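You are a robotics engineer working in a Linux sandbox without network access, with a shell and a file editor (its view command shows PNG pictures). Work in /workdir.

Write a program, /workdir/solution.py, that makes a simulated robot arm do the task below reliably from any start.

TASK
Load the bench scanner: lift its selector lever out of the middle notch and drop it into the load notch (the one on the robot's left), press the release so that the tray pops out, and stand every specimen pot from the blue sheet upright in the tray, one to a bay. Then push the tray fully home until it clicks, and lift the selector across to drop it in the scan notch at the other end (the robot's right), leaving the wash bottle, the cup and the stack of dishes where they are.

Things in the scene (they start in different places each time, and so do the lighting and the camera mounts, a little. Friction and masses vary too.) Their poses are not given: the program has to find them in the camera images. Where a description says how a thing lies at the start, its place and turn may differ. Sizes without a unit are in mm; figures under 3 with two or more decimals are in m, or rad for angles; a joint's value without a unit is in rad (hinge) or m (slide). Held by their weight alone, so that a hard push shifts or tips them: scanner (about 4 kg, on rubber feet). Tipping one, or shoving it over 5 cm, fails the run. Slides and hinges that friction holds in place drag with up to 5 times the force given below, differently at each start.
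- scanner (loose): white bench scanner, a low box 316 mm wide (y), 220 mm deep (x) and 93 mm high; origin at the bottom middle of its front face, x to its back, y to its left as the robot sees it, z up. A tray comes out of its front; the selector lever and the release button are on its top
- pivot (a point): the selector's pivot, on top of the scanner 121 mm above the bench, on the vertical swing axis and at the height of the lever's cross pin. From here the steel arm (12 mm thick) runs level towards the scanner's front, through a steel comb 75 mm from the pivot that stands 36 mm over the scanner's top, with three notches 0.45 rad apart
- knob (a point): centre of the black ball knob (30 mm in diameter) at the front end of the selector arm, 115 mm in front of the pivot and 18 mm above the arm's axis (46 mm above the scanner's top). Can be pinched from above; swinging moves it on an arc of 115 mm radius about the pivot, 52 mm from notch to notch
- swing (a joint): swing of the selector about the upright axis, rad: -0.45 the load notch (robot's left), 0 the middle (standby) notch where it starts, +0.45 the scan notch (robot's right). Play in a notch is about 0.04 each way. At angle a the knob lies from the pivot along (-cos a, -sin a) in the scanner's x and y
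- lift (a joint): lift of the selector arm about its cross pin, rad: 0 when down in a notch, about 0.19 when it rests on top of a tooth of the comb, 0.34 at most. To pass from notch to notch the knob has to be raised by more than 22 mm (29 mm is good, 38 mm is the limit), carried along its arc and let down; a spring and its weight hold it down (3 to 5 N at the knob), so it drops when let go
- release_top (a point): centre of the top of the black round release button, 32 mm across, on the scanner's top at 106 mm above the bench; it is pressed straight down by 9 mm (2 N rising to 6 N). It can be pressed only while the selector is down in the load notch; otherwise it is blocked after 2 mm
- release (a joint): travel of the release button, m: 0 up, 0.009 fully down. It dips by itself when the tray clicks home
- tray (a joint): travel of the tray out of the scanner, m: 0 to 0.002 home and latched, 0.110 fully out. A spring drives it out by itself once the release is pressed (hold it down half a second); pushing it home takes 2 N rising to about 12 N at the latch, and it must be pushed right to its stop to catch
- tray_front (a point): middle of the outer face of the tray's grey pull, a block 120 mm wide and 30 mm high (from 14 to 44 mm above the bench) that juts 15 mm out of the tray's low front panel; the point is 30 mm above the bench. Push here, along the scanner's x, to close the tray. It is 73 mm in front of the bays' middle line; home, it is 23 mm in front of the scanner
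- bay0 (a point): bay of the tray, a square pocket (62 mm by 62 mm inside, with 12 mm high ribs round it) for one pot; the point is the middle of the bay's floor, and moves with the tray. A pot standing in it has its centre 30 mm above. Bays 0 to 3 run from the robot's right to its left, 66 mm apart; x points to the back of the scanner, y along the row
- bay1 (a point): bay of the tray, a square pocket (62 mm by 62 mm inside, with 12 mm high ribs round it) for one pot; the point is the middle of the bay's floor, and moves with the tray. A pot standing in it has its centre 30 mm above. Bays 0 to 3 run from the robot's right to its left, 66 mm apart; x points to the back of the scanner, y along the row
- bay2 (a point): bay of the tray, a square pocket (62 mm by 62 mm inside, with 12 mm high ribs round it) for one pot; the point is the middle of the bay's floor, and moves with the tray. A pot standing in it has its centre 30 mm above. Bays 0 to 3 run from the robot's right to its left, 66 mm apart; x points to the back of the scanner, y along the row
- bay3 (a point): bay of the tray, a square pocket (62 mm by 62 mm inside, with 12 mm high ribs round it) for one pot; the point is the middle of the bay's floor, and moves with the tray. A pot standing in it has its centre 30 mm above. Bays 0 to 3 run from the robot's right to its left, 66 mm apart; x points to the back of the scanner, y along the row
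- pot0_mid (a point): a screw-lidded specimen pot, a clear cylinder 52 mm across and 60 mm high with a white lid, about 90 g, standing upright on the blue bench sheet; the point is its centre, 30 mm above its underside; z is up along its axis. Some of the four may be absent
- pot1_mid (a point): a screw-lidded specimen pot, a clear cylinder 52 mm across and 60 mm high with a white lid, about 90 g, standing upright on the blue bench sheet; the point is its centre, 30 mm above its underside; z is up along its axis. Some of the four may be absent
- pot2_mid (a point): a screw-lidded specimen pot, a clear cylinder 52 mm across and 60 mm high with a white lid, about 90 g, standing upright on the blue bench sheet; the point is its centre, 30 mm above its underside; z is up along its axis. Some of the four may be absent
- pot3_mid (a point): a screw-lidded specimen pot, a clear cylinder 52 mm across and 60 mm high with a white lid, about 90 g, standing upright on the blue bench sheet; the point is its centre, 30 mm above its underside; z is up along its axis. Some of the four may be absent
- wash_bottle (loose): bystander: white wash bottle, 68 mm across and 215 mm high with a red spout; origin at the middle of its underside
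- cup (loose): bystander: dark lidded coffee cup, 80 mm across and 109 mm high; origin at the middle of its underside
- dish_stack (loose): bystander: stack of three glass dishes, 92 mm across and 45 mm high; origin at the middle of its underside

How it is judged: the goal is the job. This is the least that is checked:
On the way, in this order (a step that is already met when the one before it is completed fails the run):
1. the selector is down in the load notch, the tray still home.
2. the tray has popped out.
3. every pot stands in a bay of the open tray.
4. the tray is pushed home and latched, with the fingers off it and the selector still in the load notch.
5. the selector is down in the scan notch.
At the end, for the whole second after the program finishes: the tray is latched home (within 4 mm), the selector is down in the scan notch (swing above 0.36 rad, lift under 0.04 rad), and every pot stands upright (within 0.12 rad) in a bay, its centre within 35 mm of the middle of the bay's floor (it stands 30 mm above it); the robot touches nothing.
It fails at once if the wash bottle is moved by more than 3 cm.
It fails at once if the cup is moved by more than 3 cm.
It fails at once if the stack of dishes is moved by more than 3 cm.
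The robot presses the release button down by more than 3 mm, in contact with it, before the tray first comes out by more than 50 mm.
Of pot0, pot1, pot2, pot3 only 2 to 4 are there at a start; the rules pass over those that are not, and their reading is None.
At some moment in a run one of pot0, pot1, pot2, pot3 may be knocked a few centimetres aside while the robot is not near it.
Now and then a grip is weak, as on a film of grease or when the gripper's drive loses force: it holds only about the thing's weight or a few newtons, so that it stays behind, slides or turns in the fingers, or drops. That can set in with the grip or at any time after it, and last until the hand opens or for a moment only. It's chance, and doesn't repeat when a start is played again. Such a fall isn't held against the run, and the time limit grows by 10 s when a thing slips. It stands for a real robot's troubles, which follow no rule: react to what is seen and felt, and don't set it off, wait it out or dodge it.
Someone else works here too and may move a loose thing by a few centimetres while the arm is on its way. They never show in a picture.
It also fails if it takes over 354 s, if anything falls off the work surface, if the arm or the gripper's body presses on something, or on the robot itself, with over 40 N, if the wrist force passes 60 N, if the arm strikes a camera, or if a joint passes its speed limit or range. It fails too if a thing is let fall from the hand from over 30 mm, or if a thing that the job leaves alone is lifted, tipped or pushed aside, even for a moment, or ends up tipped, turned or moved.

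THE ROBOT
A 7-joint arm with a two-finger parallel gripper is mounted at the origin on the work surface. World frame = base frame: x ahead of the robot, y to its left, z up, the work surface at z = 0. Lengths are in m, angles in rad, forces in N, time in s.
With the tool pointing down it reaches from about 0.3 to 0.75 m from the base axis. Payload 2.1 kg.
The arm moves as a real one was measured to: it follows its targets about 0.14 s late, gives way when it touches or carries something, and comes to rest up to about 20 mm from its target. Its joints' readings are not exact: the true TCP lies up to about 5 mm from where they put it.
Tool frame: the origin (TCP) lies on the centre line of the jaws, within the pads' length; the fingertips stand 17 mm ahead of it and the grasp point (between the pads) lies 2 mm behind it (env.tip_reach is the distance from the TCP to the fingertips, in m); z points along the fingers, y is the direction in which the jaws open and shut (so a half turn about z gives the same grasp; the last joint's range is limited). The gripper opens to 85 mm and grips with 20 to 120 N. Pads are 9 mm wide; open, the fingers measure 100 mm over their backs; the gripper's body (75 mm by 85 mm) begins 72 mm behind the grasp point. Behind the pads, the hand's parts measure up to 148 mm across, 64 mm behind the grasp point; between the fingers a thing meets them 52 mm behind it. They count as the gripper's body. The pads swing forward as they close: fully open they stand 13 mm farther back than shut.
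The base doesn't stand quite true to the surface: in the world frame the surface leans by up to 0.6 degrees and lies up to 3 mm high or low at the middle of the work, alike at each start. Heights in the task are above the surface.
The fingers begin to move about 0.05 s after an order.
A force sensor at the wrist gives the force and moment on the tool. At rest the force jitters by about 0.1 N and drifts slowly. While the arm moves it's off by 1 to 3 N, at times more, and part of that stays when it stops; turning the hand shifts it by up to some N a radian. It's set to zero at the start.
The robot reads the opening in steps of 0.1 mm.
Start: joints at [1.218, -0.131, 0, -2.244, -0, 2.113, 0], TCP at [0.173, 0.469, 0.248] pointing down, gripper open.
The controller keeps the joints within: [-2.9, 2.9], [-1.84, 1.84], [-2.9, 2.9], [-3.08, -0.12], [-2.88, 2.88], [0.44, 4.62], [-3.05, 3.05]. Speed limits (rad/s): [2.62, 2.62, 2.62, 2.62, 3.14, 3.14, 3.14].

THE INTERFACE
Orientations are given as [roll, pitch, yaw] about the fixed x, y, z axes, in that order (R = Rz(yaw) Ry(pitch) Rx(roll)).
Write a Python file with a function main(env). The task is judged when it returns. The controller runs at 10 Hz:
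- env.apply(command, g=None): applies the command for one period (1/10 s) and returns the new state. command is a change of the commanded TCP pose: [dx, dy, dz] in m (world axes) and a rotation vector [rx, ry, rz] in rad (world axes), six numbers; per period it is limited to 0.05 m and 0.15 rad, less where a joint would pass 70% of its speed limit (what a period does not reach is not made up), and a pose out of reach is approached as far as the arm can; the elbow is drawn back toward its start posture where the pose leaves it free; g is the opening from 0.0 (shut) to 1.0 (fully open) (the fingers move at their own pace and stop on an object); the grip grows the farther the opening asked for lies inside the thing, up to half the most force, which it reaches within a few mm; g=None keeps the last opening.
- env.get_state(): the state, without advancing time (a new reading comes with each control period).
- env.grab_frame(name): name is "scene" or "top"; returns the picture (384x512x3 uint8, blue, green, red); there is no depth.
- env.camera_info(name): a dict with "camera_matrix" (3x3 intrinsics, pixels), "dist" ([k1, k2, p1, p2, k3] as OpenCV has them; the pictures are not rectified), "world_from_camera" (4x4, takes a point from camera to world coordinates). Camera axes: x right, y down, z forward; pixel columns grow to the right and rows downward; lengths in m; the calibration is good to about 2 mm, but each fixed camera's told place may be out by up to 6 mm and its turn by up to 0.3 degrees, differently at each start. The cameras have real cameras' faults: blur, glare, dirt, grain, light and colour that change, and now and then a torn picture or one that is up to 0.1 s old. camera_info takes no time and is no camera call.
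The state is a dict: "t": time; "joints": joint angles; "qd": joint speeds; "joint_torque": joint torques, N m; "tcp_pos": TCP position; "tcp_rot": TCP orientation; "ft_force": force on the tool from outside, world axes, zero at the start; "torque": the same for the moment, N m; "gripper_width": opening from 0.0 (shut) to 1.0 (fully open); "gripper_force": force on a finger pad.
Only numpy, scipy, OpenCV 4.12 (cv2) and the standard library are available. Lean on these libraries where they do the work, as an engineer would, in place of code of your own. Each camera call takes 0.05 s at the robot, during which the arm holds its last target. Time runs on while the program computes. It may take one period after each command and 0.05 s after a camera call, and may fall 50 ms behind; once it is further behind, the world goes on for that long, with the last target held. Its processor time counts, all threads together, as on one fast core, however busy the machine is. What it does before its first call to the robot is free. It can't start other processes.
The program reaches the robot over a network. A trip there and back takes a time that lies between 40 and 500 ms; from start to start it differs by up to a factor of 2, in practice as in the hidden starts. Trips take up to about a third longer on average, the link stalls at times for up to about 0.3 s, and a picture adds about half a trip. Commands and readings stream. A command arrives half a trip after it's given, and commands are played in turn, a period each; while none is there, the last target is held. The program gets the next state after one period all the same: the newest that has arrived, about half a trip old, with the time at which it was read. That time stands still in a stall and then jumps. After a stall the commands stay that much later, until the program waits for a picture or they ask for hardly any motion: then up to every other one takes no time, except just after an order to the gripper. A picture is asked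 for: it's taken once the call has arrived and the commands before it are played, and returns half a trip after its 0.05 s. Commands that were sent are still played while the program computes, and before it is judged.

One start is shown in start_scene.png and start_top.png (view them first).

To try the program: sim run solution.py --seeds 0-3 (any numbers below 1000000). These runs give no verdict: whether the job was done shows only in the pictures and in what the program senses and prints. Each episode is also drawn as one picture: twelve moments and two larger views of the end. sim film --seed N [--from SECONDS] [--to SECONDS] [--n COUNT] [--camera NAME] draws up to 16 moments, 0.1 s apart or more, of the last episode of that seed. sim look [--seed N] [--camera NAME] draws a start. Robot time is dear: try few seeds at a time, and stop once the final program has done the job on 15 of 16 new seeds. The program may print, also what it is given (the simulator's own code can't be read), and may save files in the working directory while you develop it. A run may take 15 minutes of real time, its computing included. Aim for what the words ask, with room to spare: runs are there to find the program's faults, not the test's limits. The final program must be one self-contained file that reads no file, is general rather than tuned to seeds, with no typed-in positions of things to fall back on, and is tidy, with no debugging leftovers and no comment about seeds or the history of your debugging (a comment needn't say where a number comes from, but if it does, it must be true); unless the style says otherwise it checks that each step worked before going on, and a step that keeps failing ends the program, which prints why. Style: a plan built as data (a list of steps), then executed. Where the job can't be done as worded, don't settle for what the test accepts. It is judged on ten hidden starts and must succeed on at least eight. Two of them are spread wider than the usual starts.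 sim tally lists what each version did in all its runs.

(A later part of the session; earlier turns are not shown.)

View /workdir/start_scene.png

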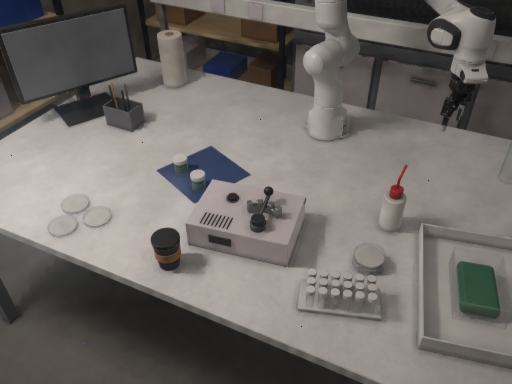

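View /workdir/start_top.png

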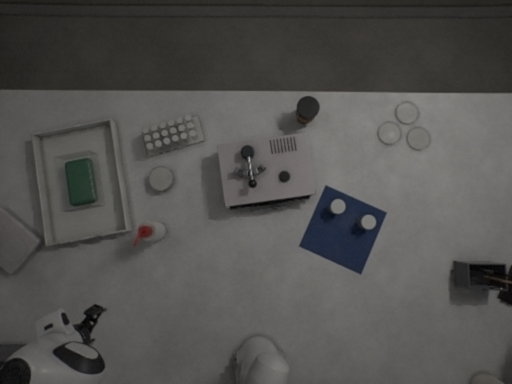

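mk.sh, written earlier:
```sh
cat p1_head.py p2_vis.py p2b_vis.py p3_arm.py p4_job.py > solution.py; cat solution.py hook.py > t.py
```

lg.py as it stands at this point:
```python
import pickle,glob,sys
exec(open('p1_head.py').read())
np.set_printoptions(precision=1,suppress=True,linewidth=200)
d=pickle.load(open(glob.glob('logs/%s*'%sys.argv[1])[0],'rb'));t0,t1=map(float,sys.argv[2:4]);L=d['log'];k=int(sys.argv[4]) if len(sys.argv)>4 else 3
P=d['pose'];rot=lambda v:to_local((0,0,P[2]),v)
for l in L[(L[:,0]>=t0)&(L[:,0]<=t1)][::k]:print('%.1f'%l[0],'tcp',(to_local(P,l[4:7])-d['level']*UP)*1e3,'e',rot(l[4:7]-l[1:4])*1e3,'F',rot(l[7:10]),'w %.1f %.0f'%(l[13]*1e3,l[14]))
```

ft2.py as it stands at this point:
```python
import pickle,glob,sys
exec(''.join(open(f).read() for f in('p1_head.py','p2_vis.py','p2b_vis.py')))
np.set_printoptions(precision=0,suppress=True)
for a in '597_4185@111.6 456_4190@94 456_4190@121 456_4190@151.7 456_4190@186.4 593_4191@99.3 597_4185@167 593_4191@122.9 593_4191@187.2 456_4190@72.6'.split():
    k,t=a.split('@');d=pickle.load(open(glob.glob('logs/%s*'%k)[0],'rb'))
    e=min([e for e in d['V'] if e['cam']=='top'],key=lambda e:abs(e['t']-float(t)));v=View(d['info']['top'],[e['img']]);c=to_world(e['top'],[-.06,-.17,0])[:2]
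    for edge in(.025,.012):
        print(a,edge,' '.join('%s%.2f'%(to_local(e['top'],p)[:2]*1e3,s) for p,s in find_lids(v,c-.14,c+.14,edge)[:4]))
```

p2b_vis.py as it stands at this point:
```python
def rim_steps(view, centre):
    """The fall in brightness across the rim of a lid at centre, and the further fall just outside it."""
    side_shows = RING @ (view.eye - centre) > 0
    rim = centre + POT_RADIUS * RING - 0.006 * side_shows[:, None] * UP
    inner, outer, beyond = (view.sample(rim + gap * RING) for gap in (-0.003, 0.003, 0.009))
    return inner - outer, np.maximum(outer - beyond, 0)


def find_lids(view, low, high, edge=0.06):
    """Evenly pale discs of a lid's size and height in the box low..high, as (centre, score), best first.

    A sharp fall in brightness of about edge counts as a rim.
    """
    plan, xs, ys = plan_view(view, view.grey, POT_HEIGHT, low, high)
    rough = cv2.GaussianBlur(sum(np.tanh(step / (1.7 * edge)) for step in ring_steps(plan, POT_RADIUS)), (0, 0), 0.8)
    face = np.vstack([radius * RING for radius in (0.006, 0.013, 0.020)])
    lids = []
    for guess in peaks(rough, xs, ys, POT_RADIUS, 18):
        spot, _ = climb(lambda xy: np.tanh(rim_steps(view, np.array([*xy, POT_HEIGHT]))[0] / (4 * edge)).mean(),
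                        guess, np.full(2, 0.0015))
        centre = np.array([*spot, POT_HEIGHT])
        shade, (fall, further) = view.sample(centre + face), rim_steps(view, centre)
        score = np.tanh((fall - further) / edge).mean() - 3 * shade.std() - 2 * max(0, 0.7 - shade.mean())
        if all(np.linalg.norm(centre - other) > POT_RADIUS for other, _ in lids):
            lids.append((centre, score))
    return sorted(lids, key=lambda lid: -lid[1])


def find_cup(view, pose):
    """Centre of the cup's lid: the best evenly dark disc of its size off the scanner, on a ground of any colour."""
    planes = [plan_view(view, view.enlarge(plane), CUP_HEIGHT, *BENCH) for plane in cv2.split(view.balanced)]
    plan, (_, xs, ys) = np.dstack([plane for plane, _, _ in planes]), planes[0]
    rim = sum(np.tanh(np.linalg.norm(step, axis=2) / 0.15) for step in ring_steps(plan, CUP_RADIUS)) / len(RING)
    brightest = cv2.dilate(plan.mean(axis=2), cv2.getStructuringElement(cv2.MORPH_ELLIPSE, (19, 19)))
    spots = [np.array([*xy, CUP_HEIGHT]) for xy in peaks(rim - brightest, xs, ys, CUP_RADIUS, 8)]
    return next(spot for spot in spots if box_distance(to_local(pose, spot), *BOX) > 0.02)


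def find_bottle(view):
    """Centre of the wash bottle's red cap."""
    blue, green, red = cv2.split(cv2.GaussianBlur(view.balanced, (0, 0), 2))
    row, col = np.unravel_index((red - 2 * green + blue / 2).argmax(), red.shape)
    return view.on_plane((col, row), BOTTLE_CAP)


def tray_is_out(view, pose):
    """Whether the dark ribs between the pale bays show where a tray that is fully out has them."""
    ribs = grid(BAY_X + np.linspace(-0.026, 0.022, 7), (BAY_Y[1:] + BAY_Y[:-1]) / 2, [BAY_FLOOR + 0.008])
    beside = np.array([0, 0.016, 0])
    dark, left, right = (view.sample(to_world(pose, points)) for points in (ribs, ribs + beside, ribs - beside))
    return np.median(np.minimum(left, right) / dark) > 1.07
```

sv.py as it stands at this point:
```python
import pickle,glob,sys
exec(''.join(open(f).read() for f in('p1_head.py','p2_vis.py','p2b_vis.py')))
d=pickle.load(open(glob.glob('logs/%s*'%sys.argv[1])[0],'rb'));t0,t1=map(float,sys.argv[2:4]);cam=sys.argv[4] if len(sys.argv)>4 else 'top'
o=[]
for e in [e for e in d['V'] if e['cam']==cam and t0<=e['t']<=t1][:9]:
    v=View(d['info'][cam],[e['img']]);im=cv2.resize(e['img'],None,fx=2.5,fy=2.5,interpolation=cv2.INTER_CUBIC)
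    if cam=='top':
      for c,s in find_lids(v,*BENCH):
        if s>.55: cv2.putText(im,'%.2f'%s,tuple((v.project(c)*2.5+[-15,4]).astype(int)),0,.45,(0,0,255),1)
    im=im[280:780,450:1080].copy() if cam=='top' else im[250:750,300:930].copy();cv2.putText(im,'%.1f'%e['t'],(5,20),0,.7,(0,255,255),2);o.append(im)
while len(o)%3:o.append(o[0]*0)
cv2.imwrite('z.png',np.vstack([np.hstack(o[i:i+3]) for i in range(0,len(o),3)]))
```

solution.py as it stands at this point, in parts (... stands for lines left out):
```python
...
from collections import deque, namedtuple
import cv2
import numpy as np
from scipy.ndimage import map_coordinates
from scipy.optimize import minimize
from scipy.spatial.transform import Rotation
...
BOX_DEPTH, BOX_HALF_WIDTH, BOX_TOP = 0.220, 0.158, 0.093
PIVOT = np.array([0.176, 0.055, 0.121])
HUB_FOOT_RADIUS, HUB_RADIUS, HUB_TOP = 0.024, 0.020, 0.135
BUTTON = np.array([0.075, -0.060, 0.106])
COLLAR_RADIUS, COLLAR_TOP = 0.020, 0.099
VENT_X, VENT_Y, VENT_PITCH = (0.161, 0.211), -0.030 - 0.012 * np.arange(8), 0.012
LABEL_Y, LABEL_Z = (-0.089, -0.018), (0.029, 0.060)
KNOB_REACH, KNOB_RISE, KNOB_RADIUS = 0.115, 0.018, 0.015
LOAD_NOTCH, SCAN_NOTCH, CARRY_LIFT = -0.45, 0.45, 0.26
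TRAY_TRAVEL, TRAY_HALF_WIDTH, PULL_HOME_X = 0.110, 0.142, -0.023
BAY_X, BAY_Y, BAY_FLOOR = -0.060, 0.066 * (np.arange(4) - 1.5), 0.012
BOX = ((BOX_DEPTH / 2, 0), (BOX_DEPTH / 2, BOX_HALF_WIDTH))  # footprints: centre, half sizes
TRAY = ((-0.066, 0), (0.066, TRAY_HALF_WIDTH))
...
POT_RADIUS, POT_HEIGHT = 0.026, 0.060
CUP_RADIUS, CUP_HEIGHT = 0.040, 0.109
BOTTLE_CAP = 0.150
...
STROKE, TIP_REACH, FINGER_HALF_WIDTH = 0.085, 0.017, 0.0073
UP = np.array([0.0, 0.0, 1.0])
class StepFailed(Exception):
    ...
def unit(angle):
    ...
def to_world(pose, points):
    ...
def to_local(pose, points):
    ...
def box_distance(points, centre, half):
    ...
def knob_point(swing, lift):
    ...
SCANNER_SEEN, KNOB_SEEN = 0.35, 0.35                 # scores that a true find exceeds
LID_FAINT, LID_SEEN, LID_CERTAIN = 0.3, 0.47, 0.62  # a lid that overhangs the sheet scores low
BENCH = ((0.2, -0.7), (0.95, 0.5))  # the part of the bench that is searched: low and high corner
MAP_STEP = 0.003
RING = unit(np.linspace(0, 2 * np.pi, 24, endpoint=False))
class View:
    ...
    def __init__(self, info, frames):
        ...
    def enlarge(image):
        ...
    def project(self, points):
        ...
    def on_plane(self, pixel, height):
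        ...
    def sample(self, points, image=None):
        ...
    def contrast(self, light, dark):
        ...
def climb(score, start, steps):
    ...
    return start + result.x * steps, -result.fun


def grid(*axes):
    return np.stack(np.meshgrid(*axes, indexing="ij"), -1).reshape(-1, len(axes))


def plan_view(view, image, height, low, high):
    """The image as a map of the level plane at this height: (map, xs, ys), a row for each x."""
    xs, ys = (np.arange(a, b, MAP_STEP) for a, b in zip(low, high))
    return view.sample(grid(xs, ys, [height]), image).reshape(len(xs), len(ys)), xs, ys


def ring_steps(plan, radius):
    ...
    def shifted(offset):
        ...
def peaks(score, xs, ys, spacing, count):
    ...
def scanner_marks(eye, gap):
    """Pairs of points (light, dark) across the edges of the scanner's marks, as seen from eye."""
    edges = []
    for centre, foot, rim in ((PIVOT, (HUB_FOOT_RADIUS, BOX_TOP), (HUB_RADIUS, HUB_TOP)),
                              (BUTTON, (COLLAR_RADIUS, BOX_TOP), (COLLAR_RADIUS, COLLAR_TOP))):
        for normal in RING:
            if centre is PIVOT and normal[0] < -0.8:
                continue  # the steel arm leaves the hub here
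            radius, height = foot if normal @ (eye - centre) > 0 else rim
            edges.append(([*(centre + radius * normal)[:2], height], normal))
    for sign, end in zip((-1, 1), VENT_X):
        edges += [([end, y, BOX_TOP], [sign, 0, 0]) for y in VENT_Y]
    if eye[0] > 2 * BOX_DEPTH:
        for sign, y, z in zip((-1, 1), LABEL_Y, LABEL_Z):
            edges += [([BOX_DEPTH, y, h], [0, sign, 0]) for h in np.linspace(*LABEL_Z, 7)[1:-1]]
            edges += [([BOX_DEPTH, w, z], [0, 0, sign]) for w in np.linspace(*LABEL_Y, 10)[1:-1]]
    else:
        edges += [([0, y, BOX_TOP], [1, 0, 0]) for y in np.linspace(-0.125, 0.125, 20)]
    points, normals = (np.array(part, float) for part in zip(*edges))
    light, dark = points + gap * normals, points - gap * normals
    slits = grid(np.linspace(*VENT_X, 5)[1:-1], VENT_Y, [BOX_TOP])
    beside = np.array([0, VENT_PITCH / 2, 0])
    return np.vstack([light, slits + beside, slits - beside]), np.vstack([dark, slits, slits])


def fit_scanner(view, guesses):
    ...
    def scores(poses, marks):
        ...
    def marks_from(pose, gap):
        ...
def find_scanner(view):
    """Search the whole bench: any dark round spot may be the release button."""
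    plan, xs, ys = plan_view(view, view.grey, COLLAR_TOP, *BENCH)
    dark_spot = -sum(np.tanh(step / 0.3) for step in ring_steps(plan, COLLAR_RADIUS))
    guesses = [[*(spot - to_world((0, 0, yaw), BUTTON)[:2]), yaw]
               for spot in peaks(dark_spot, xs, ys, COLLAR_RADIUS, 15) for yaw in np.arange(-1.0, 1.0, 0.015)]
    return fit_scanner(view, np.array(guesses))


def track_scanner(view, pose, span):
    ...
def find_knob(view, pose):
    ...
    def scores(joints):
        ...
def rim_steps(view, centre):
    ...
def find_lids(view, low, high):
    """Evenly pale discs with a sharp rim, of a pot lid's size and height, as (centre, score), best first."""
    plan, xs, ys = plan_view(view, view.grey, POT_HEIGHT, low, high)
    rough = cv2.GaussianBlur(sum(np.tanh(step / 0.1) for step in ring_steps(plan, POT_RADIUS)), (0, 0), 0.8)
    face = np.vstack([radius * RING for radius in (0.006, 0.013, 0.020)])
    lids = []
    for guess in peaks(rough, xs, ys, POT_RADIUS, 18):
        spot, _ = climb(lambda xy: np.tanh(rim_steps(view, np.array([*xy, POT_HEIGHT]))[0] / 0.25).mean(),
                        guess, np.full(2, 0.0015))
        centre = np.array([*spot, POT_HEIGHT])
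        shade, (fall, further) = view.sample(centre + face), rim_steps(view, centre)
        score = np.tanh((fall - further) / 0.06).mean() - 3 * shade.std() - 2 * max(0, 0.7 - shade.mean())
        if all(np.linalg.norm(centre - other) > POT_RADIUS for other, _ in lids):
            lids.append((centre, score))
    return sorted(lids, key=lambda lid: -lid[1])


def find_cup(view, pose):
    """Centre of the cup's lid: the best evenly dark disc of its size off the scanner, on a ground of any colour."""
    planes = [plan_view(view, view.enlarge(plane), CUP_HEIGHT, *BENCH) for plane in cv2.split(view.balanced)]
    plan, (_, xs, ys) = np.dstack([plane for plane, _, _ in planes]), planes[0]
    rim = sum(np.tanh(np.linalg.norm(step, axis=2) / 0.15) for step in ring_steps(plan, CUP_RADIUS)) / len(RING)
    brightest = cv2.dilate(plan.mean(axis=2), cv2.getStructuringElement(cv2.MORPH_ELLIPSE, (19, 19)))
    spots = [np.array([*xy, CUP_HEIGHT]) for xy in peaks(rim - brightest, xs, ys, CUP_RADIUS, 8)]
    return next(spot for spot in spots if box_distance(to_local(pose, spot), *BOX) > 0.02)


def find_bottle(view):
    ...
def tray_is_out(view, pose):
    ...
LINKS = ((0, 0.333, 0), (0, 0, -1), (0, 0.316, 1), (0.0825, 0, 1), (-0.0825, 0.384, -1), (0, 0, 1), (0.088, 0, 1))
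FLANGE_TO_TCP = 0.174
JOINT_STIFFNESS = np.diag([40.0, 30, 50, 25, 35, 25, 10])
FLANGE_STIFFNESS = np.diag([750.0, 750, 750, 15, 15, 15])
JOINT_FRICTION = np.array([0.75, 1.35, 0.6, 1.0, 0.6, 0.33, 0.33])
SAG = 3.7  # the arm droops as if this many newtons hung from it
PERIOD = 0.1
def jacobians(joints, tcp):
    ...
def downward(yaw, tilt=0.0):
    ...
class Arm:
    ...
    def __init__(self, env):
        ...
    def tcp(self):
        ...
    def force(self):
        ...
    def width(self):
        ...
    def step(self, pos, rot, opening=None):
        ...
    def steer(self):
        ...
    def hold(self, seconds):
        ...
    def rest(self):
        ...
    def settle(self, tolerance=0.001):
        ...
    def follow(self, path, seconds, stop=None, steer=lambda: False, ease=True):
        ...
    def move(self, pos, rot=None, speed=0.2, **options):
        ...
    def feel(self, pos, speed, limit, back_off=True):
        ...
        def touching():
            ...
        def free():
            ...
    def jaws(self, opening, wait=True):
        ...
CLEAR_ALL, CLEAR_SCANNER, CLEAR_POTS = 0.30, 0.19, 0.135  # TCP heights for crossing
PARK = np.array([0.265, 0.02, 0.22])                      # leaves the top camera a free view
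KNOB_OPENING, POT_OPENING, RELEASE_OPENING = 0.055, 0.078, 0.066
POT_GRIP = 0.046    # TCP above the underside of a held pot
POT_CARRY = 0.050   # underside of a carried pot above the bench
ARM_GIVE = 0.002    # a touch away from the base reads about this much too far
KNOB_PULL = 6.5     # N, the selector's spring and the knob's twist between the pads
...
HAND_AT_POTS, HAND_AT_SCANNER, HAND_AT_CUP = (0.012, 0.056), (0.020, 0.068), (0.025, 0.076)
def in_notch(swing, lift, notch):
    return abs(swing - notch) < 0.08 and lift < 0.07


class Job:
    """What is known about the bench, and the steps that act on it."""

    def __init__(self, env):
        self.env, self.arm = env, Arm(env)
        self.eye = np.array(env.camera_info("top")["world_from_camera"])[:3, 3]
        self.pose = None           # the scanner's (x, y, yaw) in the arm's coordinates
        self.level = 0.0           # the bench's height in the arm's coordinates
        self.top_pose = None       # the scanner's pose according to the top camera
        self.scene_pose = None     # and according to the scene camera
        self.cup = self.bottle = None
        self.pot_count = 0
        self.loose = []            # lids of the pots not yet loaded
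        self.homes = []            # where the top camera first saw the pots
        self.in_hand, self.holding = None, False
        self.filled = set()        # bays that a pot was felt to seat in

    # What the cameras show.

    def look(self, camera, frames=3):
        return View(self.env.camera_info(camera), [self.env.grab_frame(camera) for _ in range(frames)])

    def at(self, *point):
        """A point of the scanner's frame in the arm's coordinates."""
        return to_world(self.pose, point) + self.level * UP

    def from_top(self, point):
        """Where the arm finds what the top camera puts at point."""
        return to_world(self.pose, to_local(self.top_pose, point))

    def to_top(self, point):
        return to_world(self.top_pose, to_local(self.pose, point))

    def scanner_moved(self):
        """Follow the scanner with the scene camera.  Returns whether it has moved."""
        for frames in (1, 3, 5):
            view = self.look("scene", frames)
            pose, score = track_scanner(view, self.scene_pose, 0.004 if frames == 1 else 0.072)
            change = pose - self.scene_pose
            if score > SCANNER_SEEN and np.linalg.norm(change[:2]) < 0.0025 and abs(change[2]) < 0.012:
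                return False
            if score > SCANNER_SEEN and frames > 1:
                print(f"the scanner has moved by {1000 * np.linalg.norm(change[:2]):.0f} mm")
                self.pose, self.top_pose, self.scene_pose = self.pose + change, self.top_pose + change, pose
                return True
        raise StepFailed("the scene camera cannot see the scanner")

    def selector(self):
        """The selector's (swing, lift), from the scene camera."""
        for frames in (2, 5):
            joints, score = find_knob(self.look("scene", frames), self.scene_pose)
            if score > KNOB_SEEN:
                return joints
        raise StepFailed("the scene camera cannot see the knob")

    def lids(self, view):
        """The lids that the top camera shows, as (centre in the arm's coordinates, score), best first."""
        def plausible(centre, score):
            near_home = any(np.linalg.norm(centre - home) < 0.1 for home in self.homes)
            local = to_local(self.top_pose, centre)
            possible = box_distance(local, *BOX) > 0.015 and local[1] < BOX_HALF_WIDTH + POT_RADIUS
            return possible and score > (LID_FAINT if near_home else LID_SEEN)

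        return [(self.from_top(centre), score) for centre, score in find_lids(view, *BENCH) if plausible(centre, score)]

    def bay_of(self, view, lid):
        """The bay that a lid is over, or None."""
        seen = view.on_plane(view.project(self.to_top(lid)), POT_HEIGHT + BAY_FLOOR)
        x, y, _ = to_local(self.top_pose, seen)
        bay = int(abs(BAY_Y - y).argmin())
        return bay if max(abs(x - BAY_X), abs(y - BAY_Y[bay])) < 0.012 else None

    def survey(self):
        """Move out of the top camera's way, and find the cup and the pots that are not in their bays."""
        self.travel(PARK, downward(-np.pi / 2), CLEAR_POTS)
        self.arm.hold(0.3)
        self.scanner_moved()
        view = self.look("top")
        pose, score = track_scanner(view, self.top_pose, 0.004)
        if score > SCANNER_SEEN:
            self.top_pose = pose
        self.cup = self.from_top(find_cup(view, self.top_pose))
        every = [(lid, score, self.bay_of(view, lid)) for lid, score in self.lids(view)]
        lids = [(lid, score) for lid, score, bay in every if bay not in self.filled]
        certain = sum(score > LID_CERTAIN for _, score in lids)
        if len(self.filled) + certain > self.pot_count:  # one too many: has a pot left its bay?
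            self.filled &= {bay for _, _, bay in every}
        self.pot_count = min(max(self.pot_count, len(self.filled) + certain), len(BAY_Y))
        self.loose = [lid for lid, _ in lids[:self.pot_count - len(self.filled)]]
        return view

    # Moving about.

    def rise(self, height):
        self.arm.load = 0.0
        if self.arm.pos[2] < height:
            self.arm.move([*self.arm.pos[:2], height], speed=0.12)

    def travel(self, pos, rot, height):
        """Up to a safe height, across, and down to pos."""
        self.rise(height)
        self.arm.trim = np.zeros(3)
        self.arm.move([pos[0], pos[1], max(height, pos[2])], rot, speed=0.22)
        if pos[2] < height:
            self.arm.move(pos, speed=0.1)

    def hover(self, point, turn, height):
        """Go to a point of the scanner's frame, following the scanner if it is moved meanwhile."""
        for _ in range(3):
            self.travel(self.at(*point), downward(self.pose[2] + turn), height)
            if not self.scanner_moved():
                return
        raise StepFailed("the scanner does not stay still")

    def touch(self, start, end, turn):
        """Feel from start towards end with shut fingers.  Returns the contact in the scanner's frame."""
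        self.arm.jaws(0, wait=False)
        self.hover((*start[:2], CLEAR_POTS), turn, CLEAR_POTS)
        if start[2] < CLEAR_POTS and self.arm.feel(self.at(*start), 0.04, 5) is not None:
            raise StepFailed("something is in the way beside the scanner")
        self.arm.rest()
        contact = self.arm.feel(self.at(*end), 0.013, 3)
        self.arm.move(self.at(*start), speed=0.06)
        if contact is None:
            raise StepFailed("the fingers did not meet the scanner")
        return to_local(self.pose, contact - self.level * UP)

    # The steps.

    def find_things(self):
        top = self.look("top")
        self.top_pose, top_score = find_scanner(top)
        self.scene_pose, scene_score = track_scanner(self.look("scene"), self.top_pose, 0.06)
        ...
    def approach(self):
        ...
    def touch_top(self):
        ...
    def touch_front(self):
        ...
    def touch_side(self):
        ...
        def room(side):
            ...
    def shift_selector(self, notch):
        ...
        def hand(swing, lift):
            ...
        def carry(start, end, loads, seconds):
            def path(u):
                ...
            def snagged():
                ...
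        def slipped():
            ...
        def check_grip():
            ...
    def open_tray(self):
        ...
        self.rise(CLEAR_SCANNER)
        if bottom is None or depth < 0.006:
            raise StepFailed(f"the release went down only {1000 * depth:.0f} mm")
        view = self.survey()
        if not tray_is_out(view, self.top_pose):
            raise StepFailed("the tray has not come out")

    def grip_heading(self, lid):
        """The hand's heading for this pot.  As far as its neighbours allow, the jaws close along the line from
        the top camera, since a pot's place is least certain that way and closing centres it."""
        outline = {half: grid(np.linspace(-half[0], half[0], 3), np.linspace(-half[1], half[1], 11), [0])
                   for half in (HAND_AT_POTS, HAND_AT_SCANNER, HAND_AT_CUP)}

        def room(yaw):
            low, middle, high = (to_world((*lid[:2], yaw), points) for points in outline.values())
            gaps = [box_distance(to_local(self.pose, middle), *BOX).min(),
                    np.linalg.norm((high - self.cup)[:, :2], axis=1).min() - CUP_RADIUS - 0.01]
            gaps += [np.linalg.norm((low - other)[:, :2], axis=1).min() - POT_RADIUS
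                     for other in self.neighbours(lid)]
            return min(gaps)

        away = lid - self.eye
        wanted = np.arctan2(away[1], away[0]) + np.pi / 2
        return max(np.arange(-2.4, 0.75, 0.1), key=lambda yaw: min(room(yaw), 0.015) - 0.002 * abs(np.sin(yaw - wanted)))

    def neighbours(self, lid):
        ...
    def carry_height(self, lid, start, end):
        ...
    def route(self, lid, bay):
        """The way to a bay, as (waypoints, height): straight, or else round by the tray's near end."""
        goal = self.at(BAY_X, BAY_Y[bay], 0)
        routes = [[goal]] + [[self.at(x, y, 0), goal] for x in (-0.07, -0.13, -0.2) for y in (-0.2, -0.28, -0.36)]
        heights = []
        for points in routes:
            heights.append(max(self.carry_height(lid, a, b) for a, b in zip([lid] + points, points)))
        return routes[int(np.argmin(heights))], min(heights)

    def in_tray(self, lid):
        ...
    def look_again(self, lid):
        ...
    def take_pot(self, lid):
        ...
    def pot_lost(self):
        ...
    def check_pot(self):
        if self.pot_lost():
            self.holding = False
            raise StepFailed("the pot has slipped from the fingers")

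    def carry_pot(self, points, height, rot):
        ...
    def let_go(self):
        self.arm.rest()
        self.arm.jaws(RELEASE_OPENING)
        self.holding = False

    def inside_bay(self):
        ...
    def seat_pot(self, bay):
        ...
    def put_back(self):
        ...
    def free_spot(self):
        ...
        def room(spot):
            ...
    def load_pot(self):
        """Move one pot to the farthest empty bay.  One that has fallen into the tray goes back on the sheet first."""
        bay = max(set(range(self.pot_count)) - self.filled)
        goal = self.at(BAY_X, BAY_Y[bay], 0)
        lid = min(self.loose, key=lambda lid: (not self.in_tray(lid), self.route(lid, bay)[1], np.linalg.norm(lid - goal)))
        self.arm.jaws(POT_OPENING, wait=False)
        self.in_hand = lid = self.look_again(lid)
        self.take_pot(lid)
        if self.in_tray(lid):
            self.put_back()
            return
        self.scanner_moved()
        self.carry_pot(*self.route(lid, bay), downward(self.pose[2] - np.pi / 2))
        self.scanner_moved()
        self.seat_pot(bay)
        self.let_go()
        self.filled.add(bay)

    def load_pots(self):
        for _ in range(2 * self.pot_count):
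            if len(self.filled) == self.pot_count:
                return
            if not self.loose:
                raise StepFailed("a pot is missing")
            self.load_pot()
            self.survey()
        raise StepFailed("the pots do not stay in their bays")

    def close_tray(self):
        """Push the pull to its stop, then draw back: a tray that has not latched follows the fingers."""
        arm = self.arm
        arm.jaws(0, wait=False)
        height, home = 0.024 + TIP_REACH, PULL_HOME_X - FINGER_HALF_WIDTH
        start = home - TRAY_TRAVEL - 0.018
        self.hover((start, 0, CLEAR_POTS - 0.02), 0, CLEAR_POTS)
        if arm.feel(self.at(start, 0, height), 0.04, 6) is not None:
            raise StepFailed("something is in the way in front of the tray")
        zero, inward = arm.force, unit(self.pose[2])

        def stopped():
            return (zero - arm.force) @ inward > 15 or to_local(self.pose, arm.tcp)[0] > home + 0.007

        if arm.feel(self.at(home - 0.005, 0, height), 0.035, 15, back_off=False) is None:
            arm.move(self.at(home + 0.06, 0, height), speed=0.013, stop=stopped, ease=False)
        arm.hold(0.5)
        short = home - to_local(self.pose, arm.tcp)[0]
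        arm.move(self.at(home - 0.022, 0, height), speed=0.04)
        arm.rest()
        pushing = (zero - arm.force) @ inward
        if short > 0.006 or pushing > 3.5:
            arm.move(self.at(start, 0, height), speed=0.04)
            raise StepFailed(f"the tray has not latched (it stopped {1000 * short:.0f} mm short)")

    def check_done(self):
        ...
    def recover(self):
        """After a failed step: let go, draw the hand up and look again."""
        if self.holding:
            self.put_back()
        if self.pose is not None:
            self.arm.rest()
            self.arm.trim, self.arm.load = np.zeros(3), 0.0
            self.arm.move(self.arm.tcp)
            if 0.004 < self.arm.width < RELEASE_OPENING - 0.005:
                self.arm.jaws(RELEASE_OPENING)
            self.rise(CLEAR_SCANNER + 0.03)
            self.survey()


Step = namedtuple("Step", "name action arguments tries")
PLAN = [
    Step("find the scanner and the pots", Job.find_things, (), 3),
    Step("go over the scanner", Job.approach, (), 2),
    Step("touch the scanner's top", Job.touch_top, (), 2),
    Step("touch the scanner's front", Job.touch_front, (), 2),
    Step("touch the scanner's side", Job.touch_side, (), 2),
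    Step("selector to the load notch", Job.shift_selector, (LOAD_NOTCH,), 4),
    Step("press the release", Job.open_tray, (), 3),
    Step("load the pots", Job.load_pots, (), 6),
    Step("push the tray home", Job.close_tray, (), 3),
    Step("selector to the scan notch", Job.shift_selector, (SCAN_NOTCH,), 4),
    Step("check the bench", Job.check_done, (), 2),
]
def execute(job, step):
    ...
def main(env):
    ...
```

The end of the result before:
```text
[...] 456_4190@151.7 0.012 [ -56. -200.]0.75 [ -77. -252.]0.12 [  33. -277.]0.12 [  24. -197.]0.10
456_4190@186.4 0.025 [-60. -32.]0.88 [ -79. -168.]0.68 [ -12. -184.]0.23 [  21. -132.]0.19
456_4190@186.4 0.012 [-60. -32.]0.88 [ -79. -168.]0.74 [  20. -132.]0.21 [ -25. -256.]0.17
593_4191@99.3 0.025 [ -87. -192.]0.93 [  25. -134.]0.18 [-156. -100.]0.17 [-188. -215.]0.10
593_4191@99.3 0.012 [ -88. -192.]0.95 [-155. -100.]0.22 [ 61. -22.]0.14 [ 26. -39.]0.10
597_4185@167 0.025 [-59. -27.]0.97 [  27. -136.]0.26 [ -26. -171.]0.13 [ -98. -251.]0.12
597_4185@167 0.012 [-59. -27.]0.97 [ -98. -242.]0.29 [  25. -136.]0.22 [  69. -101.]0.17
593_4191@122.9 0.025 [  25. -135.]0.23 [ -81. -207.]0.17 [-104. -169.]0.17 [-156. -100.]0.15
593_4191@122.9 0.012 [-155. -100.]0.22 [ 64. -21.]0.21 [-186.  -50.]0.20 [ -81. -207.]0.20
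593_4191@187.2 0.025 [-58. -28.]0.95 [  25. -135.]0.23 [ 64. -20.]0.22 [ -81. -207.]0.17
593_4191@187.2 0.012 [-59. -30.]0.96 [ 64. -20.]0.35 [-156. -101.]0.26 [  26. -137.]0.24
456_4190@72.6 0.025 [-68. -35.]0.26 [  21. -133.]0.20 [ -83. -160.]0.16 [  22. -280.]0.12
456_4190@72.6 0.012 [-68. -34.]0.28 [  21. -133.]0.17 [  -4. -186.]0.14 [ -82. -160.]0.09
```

```bash
cd /workdir; cat > ft3.py <<'E'
import pickle,glob,sys
from multiprocessing import Pool
src=''.join(open(f).read() for f in('p1_head.py','p2_vis.py','p2b_vis.py')).replace("(4 * edge)","0.25")
exec(src)
def run(f):
  d=pickle.load(open(f,'rb'));E=[e for e in d['V'] if e['cam']=='top'];out=[]
  for edge in(.06,.015):
    G=[];T=[]
    for e in E[1:]:
      v=View(d['info']['top'],[e['img']])
      for c,s in find_lids(v,(.2,-.7),(.95,.35),edge):
        l=to_local(e['top'],c)
        if box_distance(l,*BOX)>.015 and l[1]<.184: (T if s>.55 else G).append((round(float(s),2),int(l[0]*1e3),int(l[1]*1e3)))
    out.append('%d %s %s'%(len(T),sorted(T)[:1],sorted(G)[-1:]))
  return f[4:]+' '+' | '.join(out)
fs=[f for f in glob.glob('logs/*')+glob.glob('old/*') if '1288' not in f and '3911' not in f]
print('\n'.join(Pool(4).map(run,fs)))
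E
OMP_NUM_THREADS=1 python3 ft3.py
```

```text
/597_4185.pkl 18 [(0.84, -88, -212)] [(0.16, 102, -245)] | 18 [(0.96, -4, -309)] [(0.27, -184, -265)]
/456_4190.pkl 17 [(0.6, -79, -170)] [(0.53, -79, -168)] | 20 [(0.56, -56, -199)] [(0.49, 294, -303)]
/593_4191.pkl 37 [(0.81, -86, -192)] [(0.32, 164, -379)] | 37 [(0.86, -86, -192)] [(0.35, 347, -642)]
588_4255.pkl 35 [(0.68, -60, 100)] [(0.47, -175, -328)] | 36 [(0.56, -93, -359)] [(0.48, 342, -616)]
561_5046.pkl 21 [(0.62, -58, -29)] [(0.53, -58, -29)] | 21 [(0.58, -58, -29)] [(0.52, -58, -29)]
521_15192.pkl 36 [(0.95, -87, -420)] [(0.29, -288, -298)] | 36 [(0.95, -87, -420)] [(0.53, -19, -345)]
565_17992.pkl 26 [(0.57, -271, -185)] [(0.28, -321, -69)] | 25 [(0.62, -271, -184)] [(0.52, -271, -185)]
544_20011.pkl 36 [(0.86, -101, -338)] [(0.29, -258, -134)] | 36 [(0.87, -101, -338)] [(0.43, -242, -225)]
581_4254.pkl 21 [(0.93, -52, -368)] [(0.25, -208, -394)] | 21 [(0.93, -52, -368)] [(0.27, -91, 173)]
590_20881.pkl 34 [(0.79, -57, 31)] [(0.53, -238, -264)] | 35 [(0.57, -238, -264)] [(0.31, 157, -527)]
514_18221.pkl 21 [(0.8, -160, -321)] [(0.27, -141, -103)] | 21 [(0.85, -160, -321)] [(0.38, 31, -465)]
565_20562.pkl 21 [(0.76, -56, 34)] [(0.24, 190, -310)] | 21 [(0.77, -56, 34)] [(0.28, 242, -189)]
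506_20882.pkl 21 [(0.93, 93, -243)] [(0.3, -89, 162)] | 21 [(0.94, -58, -102)] [(0.46, -89, 162)]
529_4257.pkl 27 [(0.68, 254, -483)] [(0.29, -213, -173)] | 27 [(0.88, 254, -483)] [(0.38, -178, -239)]
522_5053.pkl 35 [(0.69, -42, -273)] [(0.27, -148, -71)] | 35 [(0.69, -42, -273)] [(0.45, -72, -34)]
593_5056.pkl 21 [(0.94, -25, -413)] [(0.36, -131, -309)] | 21 [(0.94, -25, -413)] [(0.32, -131, -309)]
531_19577.pkl 21 [(0.64, 179, -317)] [(0.33, -56, 88)] | 21 [(0.63, 179, -317)] [(0.42, -56, 88)]
458_22118.pkl 10 [(0.73, -59, -94)] [(0.29, 293, -303)] | 10 [(0.74, -59, -94)] [(0.38, 349, -285)]
599_4259.pkl 10 [(0.9, -68, -280)] [(0.36, -69, -31)] | 10 [(0.9, -68, -280)] [(0.46, -69, -30)]
593_15574.pkl 34 [(0.85, -60, 103)] [(0.32, -338, -172)] | 34 [(0.87, -59, -28)] [(0.35, -155, 123)]
597_5048.pkl 10 [(0.96, -3, -310)] [(0.24, -16, -185)] | 10 [(0.96, -3, -310)] [(0.25, -222, -360)]
510_20883.pkl 21 [(0.95, 33, -444)] [(0.39, -68, -103)] | 21 [(0.95, 33, -444)] [(0.5, 90, -244)]
585_20885.pkl 21 [(0.78, -154, -411)] [(0.23, -397, -121)] | 21 [(0.78, -154, -411)] [(0.39, -27, -696)]
```

```bash
cd /workdir; python3 - <<'E'
s=open('p2b_vis.py').read().replace("(4 * edge)","0.25").replace("def find_lids(view, low, high, edge=0.06):","def find_lids(view, edge=0.06):").replace(" in the box low..high","").replace("POT_HEIGHT, low, high)","POT_HEIGHT, *BENCH)")
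s=s.replace("plan_view(view, view.grey, POT_HEIGHT, *BENCH)","plan_view(view, view.grey, POT_HEIGHT)").replace("CUP_HEIGHT, *BENCH)","CUP_HEIGHT)")
open('p2b_vis.py','w').write(s)
s=open('p2_vis.py').read().replace("def plan_view(view, image, height, low, high):","def plan_view(view, image, height):").replace("zip(low, high)","zip(*BENCH)").replace("COLLAR_TOP, *BENCH)","COLLAR_TOP)")
open('p2_vis.py','w').write(s)
s=open('p4_job.py').read()
def rep(a,b):
    global s
    assert a in s,a
    s=s.replace(a,b)
a=s.index("    def lids(");b=s.index("    def bay_of")
s=s[:a]+'''    def lids(self, view, **options):
        """The lids that the top camera shows, as (centre in the arm's coordinates, score), best first."""
        def plausible(centre, score):
            local = to_local(self.top_pose, centre)
            possible = box_distance(local, *BOX) > 0.015 and local[1] < BOX_HALF_WIDTH + POT_RADIUS
            expected = not self.dropped and any(np.linalg.norm(centre - home) < 0.1 for home in self.homes)
            return possible and score > (LID_FAINT if expected else LID_SEEN)

        return [(self.from_top(centre), score) for centre, score in find_lids(view, **options)
                if plausible(centre, score)]

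    def with_faint_lids(self, lids):
        """These lids and those that a longer look finds, white on the white bench, best first."""
        view, merged = self.look("top", 7), []
        more = [(lid, score) for lid, score in self.lids(view, edge=0.015)
                if score > LID_SEEN and self.bay_of(view, lid) is None]
        for lid, score in sorted(lids + more, key=lambda found: -found[1]):
            if all(np.linalg.norm(lid - other) > POT_RADIUS for other, _ in merged):
                merged.append((lid, score))
        return merged

'''+s[b:]
rep("""        self.loose = [lid for lid, _ in lids[:self.pot_count - len(self.filled)]]
""","""        wanted = self.pot_count - len(self.filled)
        if sum(score > LID_SEEN for _, score in lids) < wanted:
            lids = self.with_faint_lids(lids)
        self.loose = [lid for lid, _ in lids[:wanted]]
""")
rep("""        self.in_hand, self.holding = None, False
""","""        self.in_hand = None        # the lid, among the loose ones, of the pot last taken
        self.holding = False
        self.dropped = False       # a pot has slipped from the fingers, and may lie on its side
""")
rep("""            self.holding = False
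            raise StepFailed("the pot has slipped""","""            self.holding, self.dropped = False, True
            raise StepFailed("the pot has slipped""")
rep("""            if not self.loose:
                raise StepFailed("a pot is missing")
""","""            if self.dropped and len(self.filled) + len(self.loose) < self.pot_count:
                raise StepFailed("a dropped pot is not to be seen upright")
            if not self.loose:
                raise StepFailed("a pot is missing")
            self.dropped = False
""")
rep('''        """After a failed step: let go, draw the hand up and look again."""''','''        """After a failed step: put down what is held, draw the hand up and look again."""''')
rep("""        outline = {half: grid(np.linspace(-half[0], half[0], 3), np.linspace(-half[1], half[1], 11), [0])
                   for half in (HAND_AT_POTS, HAND_AT_SCANNER, HAND_AT_CUP)}""","""        outlines = [grid(np.linspace(-across, across, 3), np.linspace(-along, along, 11), [0])
                    for across, along in (HAND_AT_POTS, HAND_AT_SCANNER, HAND_AT_CUP)]""")
rep("outline.values()","outlines")
rep("""        return max(np.arange(-2.4, 0.75, 0.1), key=lambda yaw: min(room(yaw), 0.015) - 0.002 * abs(np.sin(yaw - wanted)))""","""        return max(np.arange(-2.4, 0.75, 0.1),
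                   key=lambda yaw: min(room(yaw), 0.015) - 0.002 * abs(np.sin(yaw - wanted)))""")
rep("""        lid = min(self.loose, key=lambda lid: (not self.in_tray(lid), self.route(lid, bay)[1], np.linalg.norm(lid - goal)))""","""        lid = min(self.loose,
                  key=lambda lid: (not self.in_tray(lid), self.route(lid, bay)[1], np.linalg.norm(lid - goal)))""")
rep("""        heights = []
        for points in routes:
            heights.append(max(self.carry_height(lid, a, b) for a, b in zip([lid] + points, points)))
""","""        heights = [max(self.carry_height(lid, a, b) for a, b in zip([lid] + points, points)) for points in routes]
""")
rep("    def grip_heading","    # Handling the pots.\n\n    def grip_heading")
rep("    def close_tray","    # Finishing.\n\n    def close_tray")
rep("    # The steps.","    # Getting the scanner ready.")
rep("""        if self.holding:
            self.put_back()
""","""        if self.holding:
            try:
                self.put_back()
            except StepFailed as reason:
                print(reason)
""")
open('p4_job.py','w').write(s)
E
sed -i 's/find_lids(v,\*BENCH)/find_lids(v)/' hook.py sv.py; sh mk.sh; awk 'length>120' solution.py; python3 -m pyflakes solution.py 2>&1 | head; mv logs/* old
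python3 - <<'E'
import pickle,glob
exec(open('solution.py').read())
# offline check of the second look on the overexposed drop
d=pickle.load(open('old/456_4190.pkl','rb'));e=min([e for e in d['V'] if e['cam']=='top'],key=lambda e:abs(e['t']-94))
j=Job.__new__(Job);j.pose=j.top_pose=e['top'];j.homes=[];j.dropped=True;v=View(d['info']['top'],[e['img']]);j.look=lambda *a:v
print(j.lids(v),j.with_faint_lids(j.lids(v)))
E
sim run t.py --seeds 100-107 > r4.txt; grep -v -e "done$" -e drawn -e " selector \[" r4.txt; grep -c "check the bench: done" r4.txt
```

```text
[(array([ 0.60026166, -0.35226937,  0.06      ]), np.float32(0.941187))] [(array([ 0.60026166, -0.35226937,  0.06      ]), np.float32(0.9415432))]
seed 100: ran (232.53 s, 2.97 s of it while the program computed)
  peaks (forces smoothed over 0.04 s; joint_speed as a share of its limit): {'wrist_N': 19.76, 'joint_speed': 0.54}; upsets: ['pot3 knocked at 7.6 s']
  printed:
    4 pots to load
       survey 66.4 set() [ 202. -357.]0.95 [  38.7 -464.3]0.94 [ 155.6 -475.4]0.93 [  53.9 -360.7]0.73 [201.3  -0.4]0.31
       ribs 1.61
       seat 91.9 3 None [-58.3  99.5  61.1] w 49.3
       survey 95.5 {3} [ 202. -357.]0.95 [  38.7 -464.3]0.94 [ 156.  -475.4]0.93 [-58.7 101. ]0.89 [201.3  -0.6]0.27
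       seat 122.1 2 None [-58.4  33.5  62.3] w 49.3
       survey 125.4 {2, 3} [-58.1  35.6]0.96 [ 202.  -356.9]0.95 [ 155.9 -475.4]0.94 [-58.7 100.8]0.88 [201.4  -0.4]0.29
       seat 151.2 1 None [-58.1 -32.5  61.6] w 49.3
       survey 154.4 {1, 2, 3} [-58.3  35.5]0.96 [ 202. -357.]0.95 [-58.1 -31.8]0.93 [-58.7 100.7]0.88 [201.2  -0.5]0.29
       seat 182.9 0 None [-59.1 -98.7  61.1] w 49.3
       survey 186.0 {0, 1, 2, 3} [-58.1  35.6]0.95 [-60.  -98.6]0.95 [-58.7 100.8]0.94 [-58.  -31.7]0.90 [201.4  -0.6]0.27
       survey 229.2 {0, 1, 2, 3} [266.2 155.9]0.24 [201.4  -0.5]0.23 [ 96.5 270.9]0.19 [ 199.9 -140.2]0.17 [-66. 384.]0.10
       ribs 0.99
       log 501_22719
seed 101: ran (125.61 s, 2.28 s of it while the program computed)
  peaks (forces smoothed over 0.04 s; joint_speed as a share of its limit): {'wrist_N': 13.01, 'joint_speed': 0.5}; upsets: ['pot0 knocked at 28.5 s']
  printed:
    4 pots to load
       survey 67.5 set() [-288.5 -484.3]0.97 [-126.5 -389.6]0.96 [-139.3 -487.5]0.96 [-241.3 -355. ]0.95 [153.1 333.6]0.15
       ribs 1.38
     86.6 s  load the pots: failed, the scene camera cannot see the scanner
    102.7 s  load the pots: failed, the scene camera cannot see the scanner
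    107.5 s  load the pots: failed, the scene camera cannot see the scanner
    112.2 s  load the pots: failed, the scene camera cannot see the scanner
    116.8 s  load the pots: failed, the scene camera cannot see the scanner
    121.4 s  load the pots: failed, the scene camera cannot see the scanner
    giving up: 'load the pots' failed 6 times
       log 603_22718
seed 102: ran (184.23 s, 2.27 s of it while the program computed)
  peaks (forces smoothed over 0.04 s; joint_speed as a share of its limit): {'wrist_N': 19.86, 'joint_speed': 0.52}; upsets: ['scanner was moved 26 mm at 6.6 s', 'pot1 knocked at 10.1 s']
  printed:
    2 pots to load
    the scanner has moved by 26 mm
       survey 72.6 set() [  27.  -379.9]0.96 [  72.  -528.4]0.96 [-159.5  246.8]0.52
       ribs 1.44
       seat 99.0 1 None [-59.  -31.9  60.1] w 49.4
       survey 102.2 {1} [-58.8 -31.7]0.96 [  71.8 -528.4]0.95 [-159.6  246.6]0.49
       seat 132.3 0 None [ -57.9 -100.3   59.1] w 49.4
       survey 135.6 {0, 1} [-59.  -97.6]0.96 [-58.7 -31.8]0.96 [-159.8  246.5]0.52
       survey 180.5 {0, 1} [-159.2  246.5]0.49 [133.9 140.3]0.26 [259.8 191.9]0.25
       ribs 0.99
       log 491_22721
seed 103: ran (171.12 s, 2.17 s of it while the program computed)
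  peaks (forces smoothed over 0.04 s; joint_speed as a share of its limit): {'wrist_N': 20.31, 'joint_speed': 0.59}; upsets: ['scanner was moved 18 mm at 5.7 s', 'pot2 knocked at 21.9 s']
  printed:
    2 pots to load
    the scanner has moved by 18 mm
       survey 65.6 set() [ -95.8 -536.4]0.94 [  11.  -607.7]0.93 [326.9  97.5]0.28
       ribs 1.36
       seat 93.6 1 None [-58.9 -33.1  60.8] w 49.2
       survey 96.6 {1} [-59.7 -34.2]0.96 [  11.  -608.2]0.91 [326.9  97.4]0.28
       seat 121.8 0 None [-58.5 -99.1  61.7] w 49.2
       survey 124.7 {0, 1} [-59.7 -34.4]0.96 [-59.4 -99.4]0.95 [326.8  97.4]0.29
       survey 168.1 {0, 1} [326.7  97.5]0.28 [201.3   0. ]0.22 [ 198.6 -140.5]0.19
       ribs 0.99
       log 470_22722
seed 104: ran (226.01 s, 2.97 s of it while the program computed)
  peaks (forces smoothed over 0.04 s; joint_speed as a share of its limit): {'wrist_N': 19.22, 'joint_speed': 0.55}; upsets: ['pot0 knocked at 27.2 s']
  printed:
    4 pots to load
       survey 69.1 set() [ -63.3 -310.6]0.96 [  66.5 -357. ]0.96 [  19.1 -258.1]0.96 [  34.3 -413.1]0.91 [-245.5  321. ]0.45
       ribs 1.56
       seat 94.7 3 None [-59.2  99.   61. ] w 49.3
       survey 98.4 {3} [-58.7 100. ]0.97 [ -63.2 -310.7]0.96 [  66.5 -357. ]0.96 [  34.4 -413.1]0.90 [-245.6  321.1]0.45
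       seat 123.1 2 None [-58.6  33.4  60. ] w 49.3
       survey 126.7 {2, 3} [-58.5  99.7]0.97 [  66.4 -356.8]0.96 [-57.6  35.6]0.95 [  34.1 -413.1]0.90 [-245.3  321.1]0.45
       seat 151.2 1 None [-58.8 -32.7  61.3] w 49.3
       survey 154.7 {1, 2, 3} [-58.6  99.6]0.97 [-57.6  35.3]0.96 [  34.2 -413.1]0.90 [-58.  -30.8]0.86 [-245.6  321.3]0.44
       seat 178.9 0 None [-57.9 -99.5  57.6] w 49.5
       survey 182.4 {0, 1, 2, 3} [-58.9  99.2]0.97 [-58.   35.2]0.96 [-58.5 -30.9]0.95 [-56.1 -98.3]0.90 [-245.6  321.1]0.45
       survey 223.1 {0, 1, 2, 3} [-245.7  321.1]0.46 [105.3 286.3]0.33 [ 26.9 137.1]0.24 [ 134.1 -288.5]0.12 [ 199.3 -142.2]0.10
       ribs 1.00
       log 590_1575
seed 105: ran (236.16 s, 2.98 s of it while the program computed)
  peaks (forces smoothed over 0.04 s; joint_speed as a share of its limit): {'wrist_N': 19.84, 'joint_speed': 0.5}; upsets: ['scanner was moved 29 mm at 6.6 s', 'pot1 knocked at 27.3 s']
  printed:
    4 pots to load
    the scanner has moved by 30 mm
       survey 70.4 set() [-108.  -402.4]0.96 [-123.7 -286. ]0.95 [-221.9 -421. ]0.94 [-278.5 -297. ]0.94 [  25.5 -134.3]0.24
       ribs 1.41
       seat 94.1 3 None [-59.6  98.9  61.4] w 49.3
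       survey 98.0 {3} [-58.6 100.1]0.96 [-108.1 -402.4]0.95 [-221.9 -420.9]0.94 [-278.5 -297. ]0.94 [  25.5 -134.4]0.23
       seat 124.4 2 None [-58.6  32.8  60.5] w 49.4
       survey 128.2 {2, 3} [-58.6 100. ]0.96 [-108.  -402.4]0.95 [-221.9 -421.1]0.94 [-58.1  36.2]0.92 [  25.5 -134.4]0.24
       seat 154.3 1 None [-58.7 -32.8  60.3] w 49.3
       survey 157.9 {1, 2, 3} [-57.9 -31.6]0.96 [-58.4 100.2]0.96 [-222.1 -420.8]0.93 [-58.1  36.4]0.89 [  25.5 -134.2]0.25
       seat 186.1 0 None [-58.6 -99.6  60. ] w 49.3
       survey 189.6 {0, 1, 2, 3} [-57.8 -31.8]0.96 [-58.7 100.1]0.95 [-58.4 -98.6]0.93 [-58.1  36.3]0.88 [  25.5 -134.4]0.24
       survey 232.9 {0, 1, 2, 3} [  25.8 -134.5]0.25 [-93.2 328.7]0.16 [ 117.1 -396.6]0.14 [203.4 138. ]0.12 [ 20.9 278.2]0.11
       ribs 0.99
       log 623_3564
seed 106: ran (232.08 s, 2.88 s of it while the program computed)
  peaks (forces smoothed over 0.04 s; joint_speed as a share of its limit): {'wrist_N': 19.2, 'joint_speed': 0.5}; upsets: ['pot1 knocked at 42.2 s']
  printed:
    4 pots to load
       survey 69.8 set() [-137.7 -161.6]0.96 [ -30.1 -308. ]0.95 [-134.5 -251.6]0.95 [  17.3 -209.3]0.95 [-65.5 -33.3]0.04
       ribs 1.55
       seat 94.9 3 None [-59.4  98.3  60.1] w 49.3
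       survey 98.4 {3} [ -28.2 -309.8]0.95 [-132.7 -254.2]0.95 [  18.8 -210.6]0.95 [-59.9  98.6]0.59 [202.9 363.4]0.02
       seat 123.6 2 None [-59.5  32.8  60.7] w 49.2
       survey 127.0 {2, 3} [ -28.3 -309.7]0.95 [  18.7 -210.5]0.94 [-58.9  34.2]0.92 [-60.   98.6]0.63 [202.9 363.4]0.02
       seat 152.9 1 None [-59.8 -33.6  59.4] w 49.4
       survey 156.4 {1, 2, 3} [ -28.1 -309.7]0.95 [-57.5 -36.7]0.94 [-58.9  34.2]0.93 [-60.   98.7]0.58 [143.8  19.9]0.05
       seat 181.7 0 None [-59.3 -99.5  60.6] w 49.3
       survey 185.3 {0, 1, 2, 3} [-57.5 -37. ]0.95 [-58.5 -97.4]0.95 [-58.9  34.1]0.93 [-59.9  98.7]0.59 [ 128.  -240.1]0.16
       survey 228.7 {0, 1, 2, 3} [  25.  -138.2]0.17 [ 127.6 -238.9]0.14 [-62.  498.2]0.11 [114.3 364.2]0.10 [-52.3 -69.8]0.09
       ribs 0.99
       log 572_3909
seed 107: ran (232.35 s, 3.0 s of it while the program computed)
  peaks (forces smoothed over 0.04 s; joint_speed as a share of its limit): {'wrist_N': 18.65, 'joint_speed': 0.55}; upsets: ['pot1 knocked at 48.0 s']
  printed:
    4 pots to load
       survey 72.2 set() [-146.9 -257. ]0.96 [-235.6 -394.6]0.95 [ -73.4 -368.7]0.95 [-159.6 -457.3]0.95 [204.1  99.7]0.11
       ribs 1.39
       seat 95.5 3 None [-58.2  98.6  60.9] w 49.3
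       survey 99.1 {3} [-235.5 -394.7]0.95 [-159.4 -457.4]0.95 [ -73.4 -368.8]0.94 [-56.9  98.1]0.90 [-79.4 383.8]0.27
       seat 124.3 2 None [-58.7  33.1  61.7] w 49.3
       survey 127.8 {2, 3} [-159.3 -457.4]0.95 [-235.4 -394.7]0.95 [-57.   98.2]0.91 [-57.7  34.4]0.90 [-79.8 384.2]0.25
       seat 154.5 1 None [-58.3 -33.5  60.7] w 49.3
       survey 158.1 {1, 2, 3} [-159.4 -457.3]0.94 [-57.5 -32.7]0.93 [-57.7  34.2]0.89 [-57.   98.1]0.89 [-79.8 384.1]0.28
       seat 182.8 0 None [-58.  -99.4  61.2] w 49.3
       survey 186.4 {0, 1, 2, 3} [-57.9 -98.3]0.94 [-57.5 -32.7]0.93 [-57.8  34.5]0.92 [-57.1  98.1]0.90 [-80.  384.3]0.26
       survey 229.0 {0, 1, 2, 3} [-79.8 384. ]0.27 [-38.7 451.7]0.17 [ 71.6 310.6]0.17 [203.6 101.3]0.09 [184.7 311. ]0.02
       ribs 0.98
       log 591_7238
8 run
7
```

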